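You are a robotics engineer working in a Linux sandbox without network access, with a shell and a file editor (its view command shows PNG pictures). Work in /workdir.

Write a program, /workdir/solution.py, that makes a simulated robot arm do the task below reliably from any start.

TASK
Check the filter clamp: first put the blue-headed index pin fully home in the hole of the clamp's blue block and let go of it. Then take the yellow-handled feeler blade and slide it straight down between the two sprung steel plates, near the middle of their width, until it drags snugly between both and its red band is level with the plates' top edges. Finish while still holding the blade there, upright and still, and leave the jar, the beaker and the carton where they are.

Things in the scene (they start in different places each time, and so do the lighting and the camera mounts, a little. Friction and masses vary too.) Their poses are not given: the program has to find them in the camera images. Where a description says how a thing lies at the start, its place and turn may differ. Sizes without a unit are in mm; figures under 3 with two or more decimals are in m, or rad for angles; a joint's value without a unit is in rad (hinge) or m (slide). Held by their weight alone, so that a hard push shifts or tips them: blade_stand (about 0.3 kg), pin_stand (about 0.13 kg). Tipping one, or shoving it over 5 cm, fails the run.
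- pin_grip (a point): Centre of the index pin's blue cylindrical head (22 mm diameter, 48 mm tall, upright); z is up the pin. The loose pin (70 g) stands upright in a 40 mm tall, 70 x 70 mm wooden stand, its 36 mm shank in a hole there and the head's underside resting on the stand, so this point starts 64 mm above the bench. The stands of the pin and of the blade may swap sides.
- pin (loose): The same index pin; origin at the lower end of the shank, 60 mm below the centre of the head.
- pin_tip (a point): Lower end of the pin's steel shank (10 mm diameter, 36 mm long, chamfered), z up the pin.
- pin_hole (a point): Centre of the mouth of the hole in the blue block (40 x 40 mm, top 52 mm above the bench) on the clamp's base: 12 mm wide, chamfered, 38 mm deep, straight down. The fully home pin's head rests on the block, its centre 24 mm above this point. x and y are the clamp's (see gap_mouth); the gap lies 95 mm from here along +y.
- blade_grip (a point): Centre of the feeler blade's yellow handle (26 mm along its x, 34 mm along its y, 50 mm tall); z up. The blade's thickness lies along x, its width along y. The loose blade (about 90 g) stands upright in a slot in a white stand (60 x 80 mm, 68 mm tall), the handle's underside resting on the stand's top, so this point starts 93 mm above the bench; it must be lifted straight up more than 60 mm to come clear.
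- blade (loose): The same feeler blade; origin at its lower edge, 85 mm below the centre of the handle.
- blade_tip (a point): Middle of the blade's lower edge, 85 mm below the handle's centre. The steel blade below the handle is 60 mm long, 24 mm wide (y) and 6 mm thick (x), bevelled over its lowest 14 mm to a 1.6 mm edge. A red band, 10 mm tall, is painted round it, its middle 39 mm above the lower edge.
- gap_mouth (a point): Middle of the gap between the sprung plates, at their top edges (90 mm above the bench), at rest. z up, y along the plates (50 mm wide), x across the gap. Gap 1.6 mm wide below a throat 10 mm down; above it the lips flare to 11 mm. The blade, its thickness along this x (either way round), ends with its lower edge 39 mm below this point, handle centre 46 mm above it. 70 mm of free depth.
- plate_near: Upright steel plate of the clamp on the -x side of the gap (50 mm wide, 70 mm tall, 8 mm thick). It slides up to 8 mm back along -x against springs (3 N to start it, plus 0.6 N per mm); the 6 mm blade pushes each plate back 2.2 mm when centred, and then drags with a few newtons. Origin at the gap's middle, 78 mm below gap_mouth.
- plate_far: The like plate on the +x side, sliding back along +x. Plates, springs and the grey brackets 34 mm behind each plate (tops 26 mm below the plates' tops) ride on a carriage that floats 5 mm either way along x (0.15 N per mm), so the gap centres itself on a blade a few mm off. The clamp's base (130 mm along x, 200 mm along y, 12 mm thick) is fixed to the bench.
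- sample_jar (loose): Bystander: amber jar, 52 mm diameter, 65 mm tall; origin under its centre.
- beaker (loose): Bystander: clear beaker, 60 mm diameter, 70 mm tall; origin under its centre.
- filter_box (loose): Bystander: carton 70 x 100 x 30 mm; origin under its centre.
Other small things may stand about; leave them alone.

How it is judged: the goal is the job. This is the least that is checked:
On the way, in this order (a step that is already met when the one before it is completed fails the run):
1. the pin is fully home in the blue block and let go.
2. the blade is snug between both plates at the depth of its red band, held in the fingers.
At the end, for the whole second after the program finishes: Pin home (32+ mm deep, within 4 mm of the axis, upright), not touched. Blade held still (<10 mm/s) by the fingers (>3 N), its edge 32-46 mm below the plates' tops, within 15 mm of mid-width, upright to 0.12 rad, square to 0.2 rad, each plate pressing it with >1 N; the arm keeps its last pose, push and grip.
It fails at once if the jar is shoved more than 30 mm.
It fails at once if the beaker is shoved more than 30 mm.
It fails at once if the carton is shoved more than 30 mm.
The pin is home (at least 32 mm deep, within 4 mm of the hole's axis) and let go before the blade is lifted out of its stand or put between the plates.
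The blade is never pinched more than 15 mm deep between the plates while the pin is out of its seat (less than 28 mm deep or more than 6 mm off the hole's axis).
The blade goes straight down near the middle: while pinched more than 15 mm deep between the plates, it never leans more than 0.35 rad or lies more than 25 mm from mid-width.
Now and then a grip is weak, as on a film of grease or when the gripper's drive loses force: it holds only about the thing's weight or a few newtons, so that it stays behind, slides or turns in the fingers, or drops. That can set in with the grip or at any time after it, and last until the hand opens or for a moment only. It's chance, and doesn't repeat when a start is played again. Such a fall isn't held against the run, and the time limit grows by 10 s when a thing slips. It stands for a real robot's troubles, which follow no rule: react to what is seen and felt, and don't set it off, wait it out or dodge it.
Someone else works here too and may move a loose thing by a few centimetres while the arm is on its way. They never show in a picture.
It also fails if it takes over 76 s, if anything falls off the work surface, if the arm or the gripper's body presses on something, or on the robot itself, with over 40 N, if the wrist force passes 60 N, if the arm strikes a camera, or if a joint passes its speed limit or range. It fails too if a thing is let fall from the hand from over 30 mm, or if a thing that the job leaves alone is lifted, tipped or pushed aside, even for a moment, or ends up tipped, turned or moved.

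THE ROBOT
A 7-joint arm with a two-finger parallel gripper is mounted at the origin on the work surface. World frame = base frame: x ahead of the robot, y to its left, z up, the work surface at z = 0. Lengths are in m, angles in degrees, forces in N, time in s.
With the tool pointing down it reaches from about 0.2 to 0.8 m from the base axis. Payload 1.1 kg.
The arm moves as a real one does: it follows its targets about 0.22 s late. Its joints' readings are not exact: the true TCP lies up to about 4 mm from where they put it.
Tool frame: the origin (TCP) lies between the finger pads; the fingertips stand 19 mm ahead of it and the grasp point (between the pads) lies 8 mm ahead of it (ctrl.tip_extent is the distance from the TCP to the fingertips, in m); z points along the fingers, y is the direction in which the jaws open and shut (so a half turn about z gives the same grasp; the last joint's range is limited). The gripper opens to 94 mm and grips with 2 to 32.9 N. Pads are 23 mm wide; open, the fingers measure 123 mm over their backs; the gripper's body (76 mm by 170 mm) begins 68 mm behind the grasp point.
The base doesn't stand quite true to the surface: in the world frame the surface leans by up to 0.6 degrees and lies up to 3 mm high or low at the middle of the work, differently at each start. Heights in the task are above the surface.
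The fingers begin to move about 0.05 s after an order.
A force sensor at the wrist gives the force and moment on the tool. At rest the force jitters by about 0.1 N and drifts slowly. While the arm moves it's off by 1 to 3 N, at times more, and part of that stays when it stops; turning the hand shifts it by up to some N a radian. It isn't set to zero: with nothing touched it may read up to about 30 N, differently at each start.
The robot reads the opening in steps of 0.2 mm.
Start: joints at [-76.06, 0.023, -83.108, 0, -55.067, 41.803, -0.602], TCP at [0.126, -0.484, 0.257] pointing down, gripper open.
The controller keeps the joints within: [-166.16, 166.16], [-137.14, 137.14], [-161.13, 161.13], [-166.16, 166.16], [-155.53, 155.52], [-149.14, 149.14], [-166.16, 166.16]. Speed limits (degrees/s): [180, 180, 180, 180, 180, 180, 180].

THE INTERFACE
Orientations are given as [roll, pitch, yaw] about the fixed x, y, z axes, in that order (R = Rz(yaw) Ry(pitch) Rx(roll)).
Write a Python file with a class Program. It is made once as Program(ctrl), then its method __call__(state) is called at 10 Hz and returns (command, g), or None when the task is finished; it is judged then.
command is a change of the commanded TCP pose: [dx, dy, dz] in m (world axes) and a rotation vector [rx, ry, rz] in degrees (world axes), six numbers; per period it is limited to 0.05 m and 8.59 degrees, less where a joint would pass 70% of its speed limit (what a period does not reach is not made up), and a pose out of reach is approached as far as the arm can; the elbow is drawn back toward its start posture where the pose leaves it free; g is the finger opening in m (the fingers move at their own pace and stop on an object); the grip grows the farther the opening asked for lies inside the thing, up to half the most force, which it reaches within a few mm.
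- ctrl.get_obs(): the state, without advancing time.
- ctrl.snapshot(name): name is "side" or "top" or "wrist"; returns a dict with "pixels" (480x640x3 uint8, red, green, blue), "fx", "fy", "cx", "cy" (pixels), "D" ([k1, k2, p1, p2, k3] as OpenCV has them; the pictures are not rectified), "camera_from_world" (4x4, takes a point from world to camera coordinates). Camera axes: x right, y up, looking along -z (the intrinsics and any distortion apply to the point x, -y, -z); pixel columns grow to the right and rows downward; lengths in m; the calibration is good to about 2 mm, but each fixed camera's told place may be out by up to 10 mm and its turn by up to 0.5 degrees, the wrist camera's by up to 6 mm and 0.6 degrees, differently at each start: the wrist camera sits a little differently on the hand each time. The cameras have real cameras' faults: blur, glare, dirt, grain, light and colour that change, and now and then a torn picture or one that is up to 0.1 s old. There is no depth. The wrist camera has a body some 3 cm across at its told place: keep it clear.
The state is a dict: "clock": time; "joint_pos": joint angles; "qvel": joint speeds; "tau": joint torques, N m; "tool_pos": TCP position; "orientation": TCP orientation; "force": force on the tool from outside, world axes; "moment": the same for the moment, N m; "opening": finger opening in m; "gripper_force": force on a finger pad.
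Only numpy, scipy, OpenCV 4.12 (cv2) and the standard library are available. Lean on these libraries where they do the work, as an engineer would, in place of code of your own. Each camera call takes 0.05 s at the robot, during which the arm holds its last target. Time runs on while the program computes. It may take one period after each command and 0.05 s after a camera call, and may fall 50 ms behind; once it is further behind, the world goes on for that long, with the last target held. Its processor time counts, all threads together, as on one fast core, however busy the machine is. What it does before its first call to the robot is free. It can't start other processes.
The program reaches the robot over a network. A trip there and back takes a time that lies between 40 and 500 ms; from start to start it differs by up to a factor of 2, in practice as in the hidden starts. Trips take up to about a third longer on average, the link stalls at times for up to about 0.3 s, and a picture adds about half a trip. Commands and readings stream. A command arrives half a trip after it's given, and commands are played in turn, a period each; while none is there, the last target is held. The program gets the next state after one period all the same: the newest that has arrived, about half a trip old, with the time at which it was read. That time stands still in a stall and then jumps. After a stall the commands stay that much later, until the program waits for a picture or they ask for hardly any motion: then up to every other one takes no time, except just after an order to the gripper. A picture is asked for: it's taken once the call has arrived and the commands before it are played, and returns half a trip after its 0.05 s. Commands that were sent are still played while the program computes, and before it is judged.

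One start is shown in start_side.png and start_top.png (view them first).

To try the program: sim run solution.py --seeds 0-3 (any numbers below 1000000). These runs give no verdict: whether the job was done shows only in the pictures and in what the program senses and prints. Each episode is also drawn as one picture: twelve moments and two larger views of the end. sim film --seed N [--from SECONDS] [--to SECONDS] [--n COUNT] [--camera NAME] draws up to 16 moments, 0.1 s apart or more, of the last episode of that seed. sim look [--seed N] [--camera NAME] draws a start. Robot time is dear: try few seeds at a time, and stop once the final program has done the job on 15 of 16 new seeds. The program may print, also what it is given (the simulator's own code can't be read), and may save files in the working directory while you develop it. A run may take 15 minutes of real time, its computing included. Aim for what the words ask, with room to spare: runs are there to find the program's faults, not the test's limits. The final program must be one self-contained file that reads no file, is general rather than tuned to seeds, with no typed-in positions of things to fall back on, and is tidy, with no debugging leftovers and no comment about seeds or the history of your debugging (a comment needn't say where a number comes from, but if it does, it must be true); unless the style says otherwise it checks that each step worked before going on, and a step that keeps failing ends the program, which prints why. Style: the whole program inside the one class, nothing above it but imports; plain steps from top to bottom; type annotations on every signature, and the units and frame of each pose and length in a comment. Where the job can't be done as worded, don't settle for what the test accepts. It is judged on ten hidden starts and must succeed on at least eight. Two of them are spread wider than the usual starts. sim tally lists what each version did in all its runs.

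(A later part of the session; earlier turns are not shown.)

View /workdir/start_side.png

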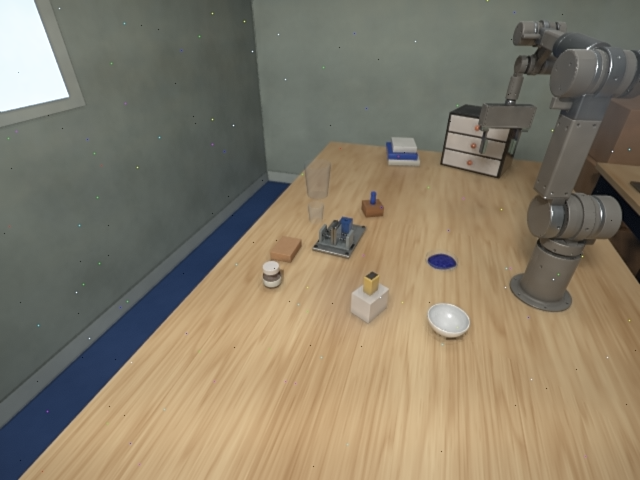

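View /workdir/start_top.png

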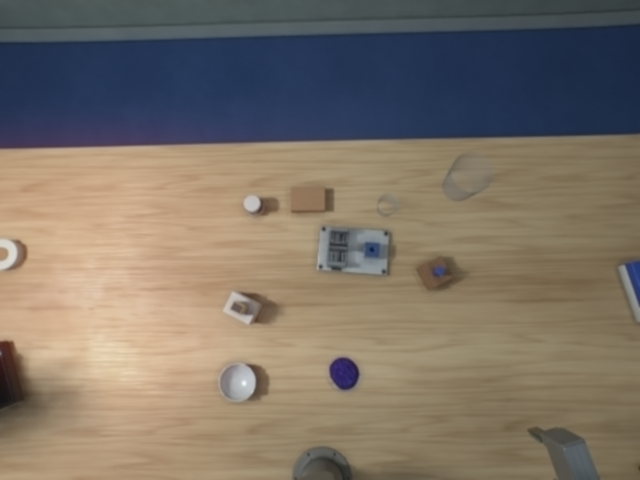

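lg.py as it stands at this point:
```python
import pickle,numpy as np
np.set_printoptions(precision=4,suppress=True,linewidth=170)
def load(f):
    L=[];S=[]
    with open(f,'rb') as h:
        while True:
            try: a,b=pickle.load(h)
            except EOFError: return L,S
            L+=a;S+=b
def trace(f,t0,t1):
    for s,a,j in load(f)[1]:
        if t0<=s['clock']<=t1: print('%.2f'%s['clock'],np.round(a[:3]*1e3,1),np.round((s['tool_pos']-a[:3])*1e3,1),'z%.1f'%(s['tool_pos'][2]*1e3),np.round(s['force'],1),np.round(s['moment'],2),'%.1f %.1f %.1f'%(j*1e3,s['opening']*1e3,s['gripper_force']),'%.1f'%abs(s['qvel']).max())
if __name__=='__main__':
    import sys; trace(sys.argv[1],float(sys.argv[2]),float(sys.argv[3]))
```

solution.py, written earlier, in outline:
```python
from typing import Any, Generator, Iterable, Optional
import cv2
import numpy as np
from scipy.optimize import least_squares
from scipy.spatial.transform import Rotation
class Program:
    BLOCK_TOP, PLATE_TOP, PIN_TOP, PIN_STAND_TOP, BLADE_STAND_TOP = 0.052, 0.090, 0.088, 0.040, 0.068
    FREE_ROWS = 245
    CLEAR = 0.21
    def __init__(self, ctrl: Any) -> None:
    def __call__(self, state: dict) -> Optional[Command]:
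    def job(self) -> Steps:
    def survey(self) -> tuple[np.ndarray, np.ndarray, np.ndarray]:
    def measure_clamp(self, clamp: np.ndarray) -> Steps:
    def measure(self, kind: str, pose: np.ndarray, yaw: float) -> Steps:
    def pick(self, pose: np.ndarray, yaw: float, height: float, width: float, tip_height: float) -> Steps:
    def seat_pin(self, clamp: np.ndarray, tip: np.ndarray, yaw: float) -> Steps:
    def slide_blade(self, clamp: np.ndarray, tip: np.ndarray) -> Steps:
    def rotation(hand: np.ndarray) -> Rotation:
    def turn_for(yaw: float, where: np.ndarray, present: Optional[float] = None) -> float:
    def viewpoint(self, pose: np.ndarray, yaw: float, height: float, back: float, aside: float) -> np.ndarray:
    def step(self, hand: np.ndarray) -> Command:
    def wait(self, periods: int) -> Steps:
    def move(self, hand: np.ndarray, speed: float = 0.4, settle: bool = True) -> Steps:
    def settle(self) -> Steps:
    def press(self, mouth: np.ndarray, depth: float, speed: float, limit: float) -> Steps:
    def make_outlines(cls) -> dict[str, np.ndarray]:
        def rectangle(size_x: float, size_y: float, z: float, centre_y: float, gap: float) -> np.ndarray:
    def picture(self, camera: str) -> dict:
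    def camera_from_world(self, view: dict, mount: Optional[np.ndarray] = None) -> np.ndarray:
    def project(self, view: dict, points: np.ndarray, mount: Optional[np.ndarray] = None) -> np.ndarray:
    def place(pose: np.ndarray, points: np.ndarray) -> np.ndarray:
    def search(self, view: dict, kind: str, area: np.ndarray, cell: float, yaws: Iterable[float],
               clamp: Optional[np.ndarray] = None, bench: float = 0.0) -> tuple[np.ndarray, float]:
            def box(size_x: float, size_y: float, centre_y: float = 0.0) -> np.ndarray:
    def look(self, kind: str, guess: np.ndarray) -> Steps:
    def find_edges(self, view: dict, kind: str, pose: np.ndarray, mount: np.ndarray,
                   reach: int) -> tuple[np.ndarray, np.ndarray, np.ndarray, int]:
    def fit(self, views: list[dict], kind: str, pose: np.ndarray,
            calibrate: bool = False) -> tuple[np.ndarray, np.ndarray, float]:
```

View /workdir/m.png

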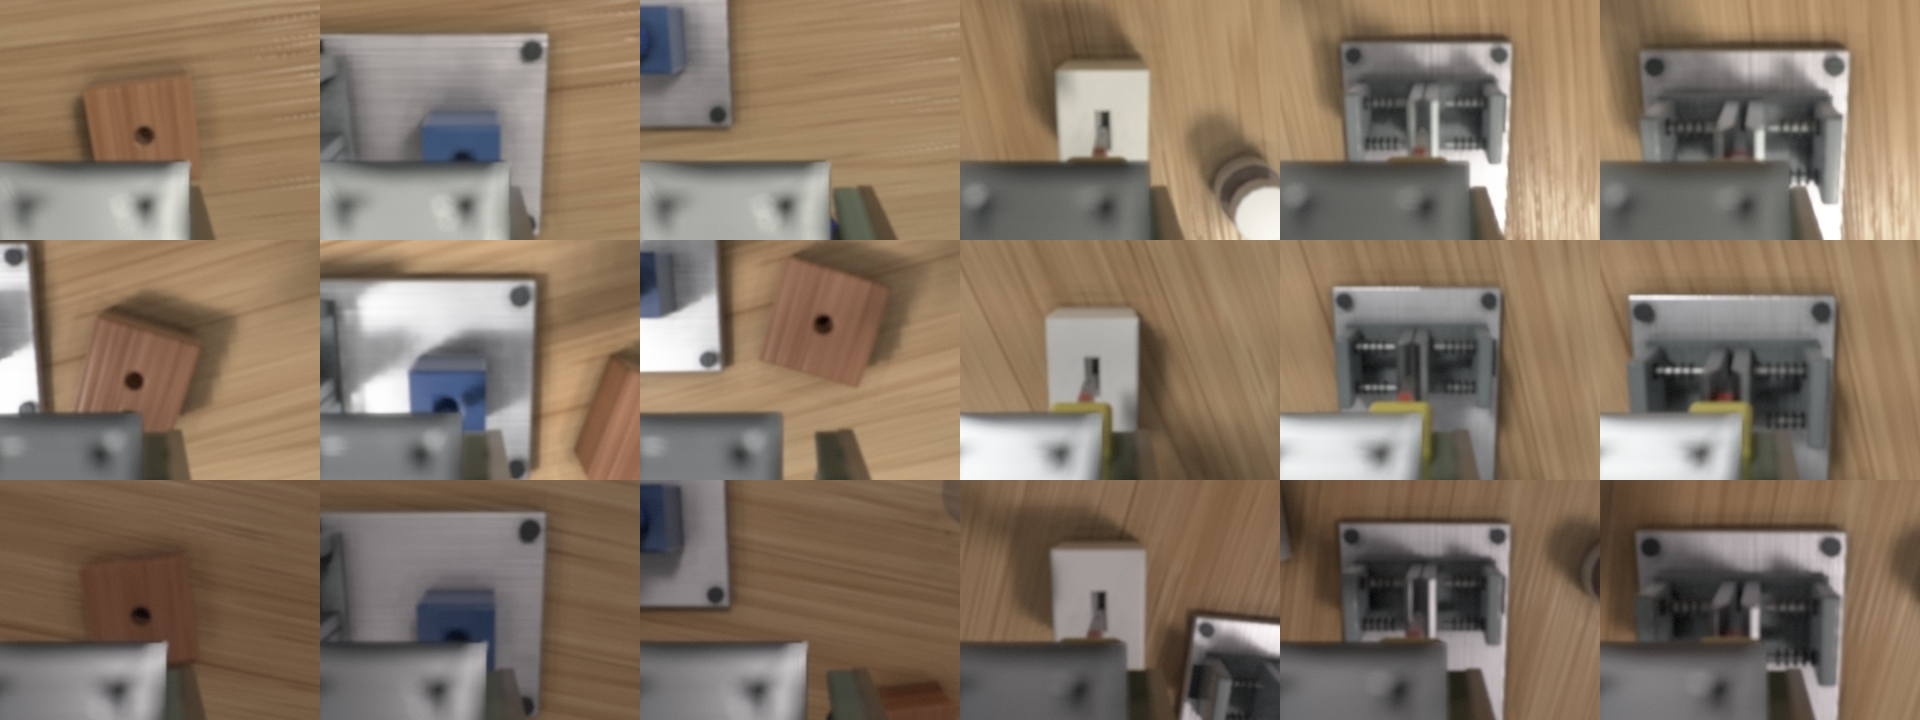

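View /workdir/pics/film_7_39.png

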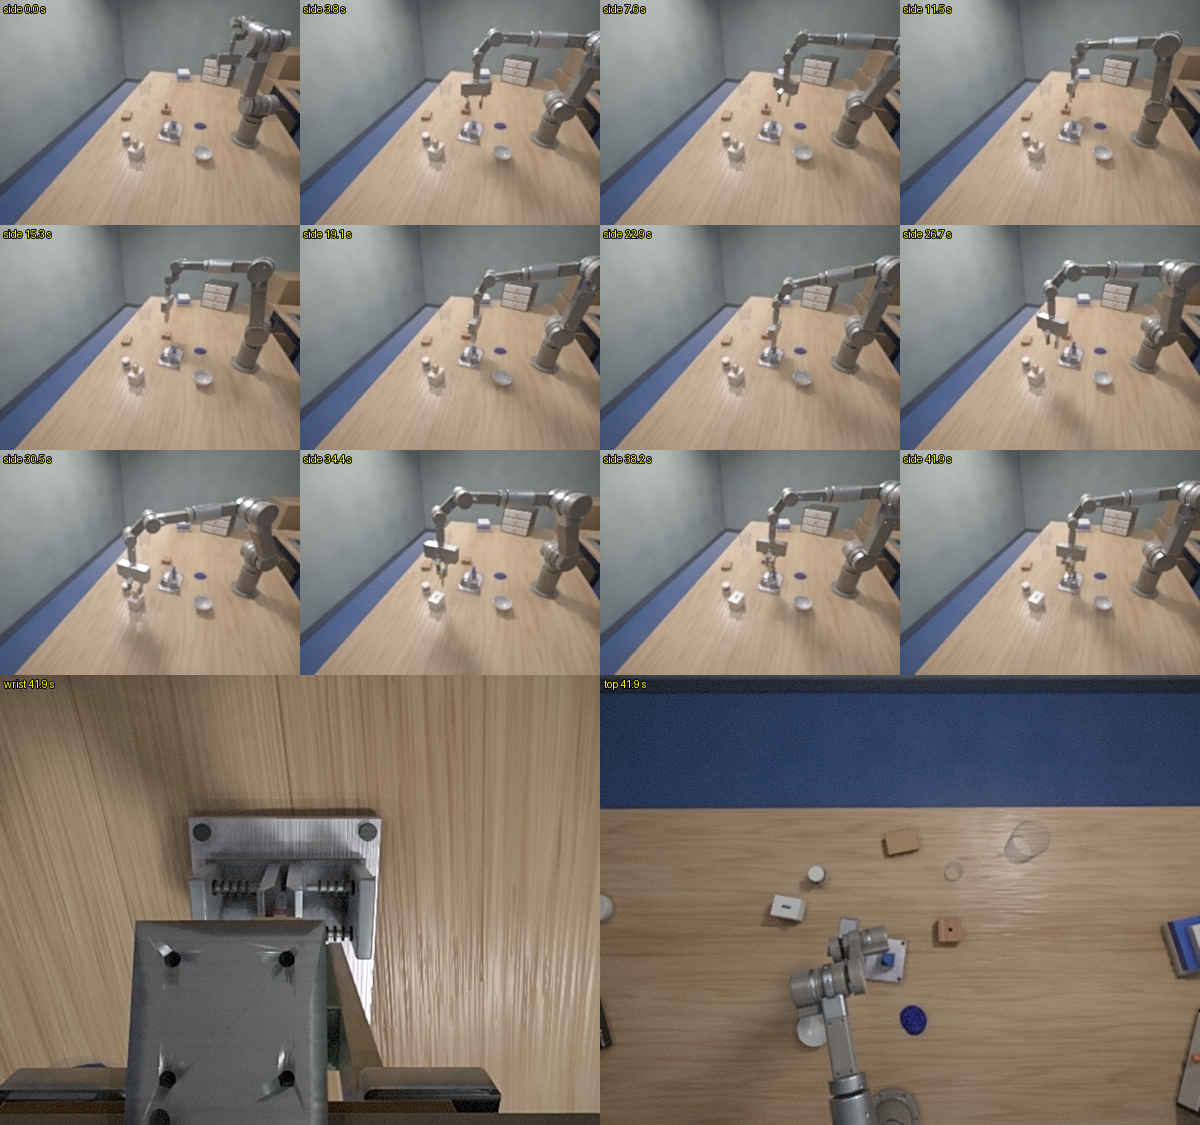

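```bash
cd /workdir; cat > t2.py <<'E'
from solution import *; import pickle,glob,time,io,contextlib
from lg import *
class C:
    def snapshot(s,n): return s.q
U=np.array([1e3]*3+[1]*3)
for w,f,cl,pn,bl in (('0.460_0.055',178852,[.4537,.009,-.002,-7,0,0],[.5441,-.1827,0,0,0,0],[.6147,.3123,.005,-11,0,0]),('0.525_-0.035',178851,[.5235,-.0778,-.003,-15.4,0,0],[.47,-.19,0,0,0,0],[.558,.283,0,-23,0,0]),('0.650_0.105',178850,[.669,.0528,.001,10.8,0,0],[.543,-.1555,0,0,0,0],[.5033,.184,.003,16.4,0,0])):
    L0=pickle.load(open(f'd/w_{w}.pkl','rb'))[0]; L,S=load(f'd/r_{f}.pkl'); c=C(); P=Program(c)
    def pic(l): c.q=l[1]; return P.picture('wrist')
    V={'clamp':[pic(l) for l in L0[2:5]+L[1:4]],'pin':[pic(l) for l in L0[5:8]+L[4:6]],'blade':[pic(l) for l in L0[8:10]+L[9:11]]}
    with contextlib.redirect_stdout(io.StringIO()):
        cl,P.mount,_=P.fit(V['clamp'],'clamp',np.array(cl),True)
        X={'clamp':cl,'pin':P.fit(V['pin'],'pin',np.array(pn))[0],'blade':P.fit(V['blade'],'blade',np.array(bl))[0]}
    print(w,P.mount*U,[X[k]*U for k in X])
    E={k:[P.find_edges(v,k,X[k],P.mount,4) for v in V[k]] for k in V}
    for name,sig in(('fixed',[0,0,0]),('f',[.05,0,0]),('basescale',[0,.05,0]),('blockz',[0,0,.01]),('all',[.05,.05,.01])):
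      def res(x,raw=False):
        m=P.mount+x[:6]*[.003,.003,0,.4,.4,.4]; fs,bs,bz=x[-3:]*sig; r=[]
        for i,k in enumerate(V):
            pose=X[k]+x[6+7*i:12+7*i]*[.01,.01,.02,5*(k!='pin'),.4*(k=='clamp'),.4*(k=='clamp')]
            for v,(p,uv,n,_) in zip(V[k],E[k]):
                p=p.copy()
                if k=='clamp':
                    b=p[:,2]<.02; p[b,:2]*=1+bs; p[~b,2]+=bz
                r.append(((P.project({**v,'fx':v['fx']*(1+fs),'fy':v['fy']*(1+fs)},P.place(pose,p),m)-uv)*n).sum(1)+x[12+7*i])
        return r if raw else np.r_[np.concatenate(r),x*.5]
      x=least_squares(res,np.zeros(30),loss='soft_l1',f_scale=.5).x
      print('  ',name,x[-3:]*sig,'z',np.array([X[k][2]+x[8+7*i]*.02 for i,k in enumerate(V)])*1e3,'bias',x[12:27:7],np.round([np.sqrt((q**2).mean()) for q in res(x,True)],2))
E
python3 t2.py
```

```text
0.460_0.055 [ 4.4046  2.5436 -2.4758 -0.3417  0.0526 -0.1477] [array([453.6722,   9.091 ,  -1.6714,  -6.832 ,  -0.3754,   0.4855]), array([ 544.3552, -182.7075,    2.4104,    0.    ,    0.    ,    0.    ]), array([614.6392, 312.368 ,   6.9711, -10.7716,   0.    ,   0.    ])]
   fixed [0. 0. 0.] z [-1.5532  3.1353  7.6357] bias [ 0.5479 -0.5465  1.0593] [0.26 0.28 0.52 0.26 0.32 0.27 0.18 0.14 0.25 0.16 0.18 0.3  0.37 0.29 0.31]
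   f [-0.0199  0.      0.    ] z [ 4.4376  7.1431 12.5392] bias [ 0.5223 -0.5177  1.0347] [0.21 0.23 0.46 0.25 0.29 0.28 0.22 0.2  0.28 0.18 0.22 0.3  0.3  0.24 0.31]
   basescale [ 0.     -0.0099  0.    ] z [2.5961 2.9329 7.8669] bias [ 0.1473 -0.5216  1.0123] [0.19 0.18 0.33 0.2  0.25 0.22 0.19 0.14 0.25 0.16 0.19 0.24 0.35 0.3  0.33]
   blockz [0.     0.     0.0034] z [-0.1688  3.2293  8.1009] bias [ 0.0446 -0.5532  0.9717] [0.19 0.22 0.39 0.22 0.26 0.25 0.18 0.13 0.25 0.15 0.19 0.25 0.34 0.29 0.33]
   all [-0.0025 -0.0097 -0.0001] z [3.213  3.4459 8.4719] bias [ 0.1706 -0.5181  1.0134] [0.19 0.18 0.34 0.21 0.26 0.22 0.2  0.15 0.25 0.16 0.19 0.24 0.34 0.29 0.33]
0.525_-0.035 [-2.1093  0.1256 -4.4798 -0.4435  0.1672 -0.0487] [array([523.5137, -77.8312,  -2.7541, -15.3041,   0.2982,   0.0519]), array([ 470.1979, -190.0028,    2.3844,    0.    ,    0.    ,    0.    ]), array([558.2016, 283.1842,  -0.023 , -23.0128,   0.    ,   0.    ])]
   fixed [0. 0. 0.] z [-2.9417  3.0334  0.603 ] bias [ 0.4757 -0.5335  1.1259] [0.32 0.39 0.51 0.3  0.31 0.33 0.14 0.19 0.19 0.28 0.27 0.31 0.29 0.32 0.28]
   f [-0.0259  0.      0.    ] z [4.9096 7.9662 7.1014] bias [ 0.4326 -0.4746  1.0975] [0.24 0.33 0.4  0.27 0.29 0.32 0.2  0.25 0.26 0.32 0.31 0.27 0.28 0.3  0.23]
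   basescale [ 0.     -0.0116  0.    ] z [1.7966 2.6882 1.0853] bias [ 0.0426 -0.4939  1.013 ] [0.25 0.21 0.24 0.23 0.24 0.24 0.15 0.19 0.19 0.27 0.27 0.25 0.29 0.34 0.3 ]
   blockz [0.     0.     0.0041] z [-1.2407  3.1518  1.3772] bias [-0.1439 -0.5407  0.9611] [0.25 0.23 0.29 0.22 0.25 0.3  0.14 0.19 0.18 0.27 0.27 0.27 0.29 0.32 0.28]
   all [-0.0072 -0.0088  0.0006] z [3.0523 4.1706 2.9011] bias [ 0.0446 -0.4892  1.0057] [0.24 0.21 0.24 0.23 0.24 0.25 0.16 0.2  0.21 0.28 0.28 0.25 0.28 0.32 0.28]
0.650_0.105 [ 1.0218  2.9446  2.8345 -0.596  -0.2501 -0.4163] [array([669.1639,  52.9002,   1.5156,  11.1501,  -0.145 ,  -0.1874]), array([ 543.0031, -155.4685,    4.6084,    0.    ,    0.    ,    0.    ]), array([503.3878, 184.1219,   2.5628,  16.663 ,   0.    ,   0.    ])]
   fixed [0. 0. 0.] z [1.7787 5.4221 3.4555] bias [ 0.0129 -0.3031  0.6228] [0.21 0.37 0.39 0.27 0.35 0.27 0.27 0.31 0.27 0.22 0.23 0.32 0.38 0.38 0.41]
   f [-0.0095  0.      0.    ] z [4.4734 7.2363 5.8101] bias [ 0.0143 -0.2886  0.5966] [0.2  0.37 0.37 0.27 0.33 0.27 0.27 0.32 0.28 0.22 0.24 0.32 0.39 0.38 0.39]
   basescale [ 0.     -0.0069  0.    ] z [4.3983 5.2568 3.9075] bias [-0.2316 -0.2834  0.5015] [0.2  0.33 0.24 0.23 0.29 0.22 0.27 0.31 0.28 0.22 0.23 0.31 0.37 0.41 0.43]
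   blockz [0.     0.     0.0023] z [2.588  5.4621 4.1165] bias [-0.3185 -0.3043  0.4547] [0.24 0.31 0.26 0.25 0.28 0.24 0.27 0.31 0.27 0.22 0.24 0.3  0.37 0.42 0.42]
   all [ 0.0035 -0.0067  0.0003] z [3.4419 4.5964 3.1358] bias [-0.2725 -0.2899  0.4849] [0.21 0.32 0.24 0.23 0.29 0.22 0.27 0.3  0.27 0.22 0.23 0.31 0.37 0.43 0.44]
```

```bash
cd /workdir; python3 - <<'E'
from lg import *; import cv2
from solution import Program
P=Program(None)
rows=[]
for f in (178852,178851,178850):
    L,S=load(f'd/r_{f}.pkl'); r=[]
    for i in (13,15):
        v={**L[i][1],'camera':'side'}; u,w=P.project(v,L[15][2]['tool_pos']-[0,0,.01]).astype(int)
        r.append(cv2.resize(v['pixels'][w-40:w+40,u-40:u+40,::-1],(480,480),interpolation=cv2.INTER_CUBIC))
    for i in (12,14): r.append(cv2.resize(L[i][1]['pixels'][200:296,230:326,::-1],(480,480),interpolation=cv2.INTER_CUBIC))
    rows.append(np.hstack(r))
cv2.imwrite('m.png',np.vstack(rows))
E
```

View /workdir/m.png

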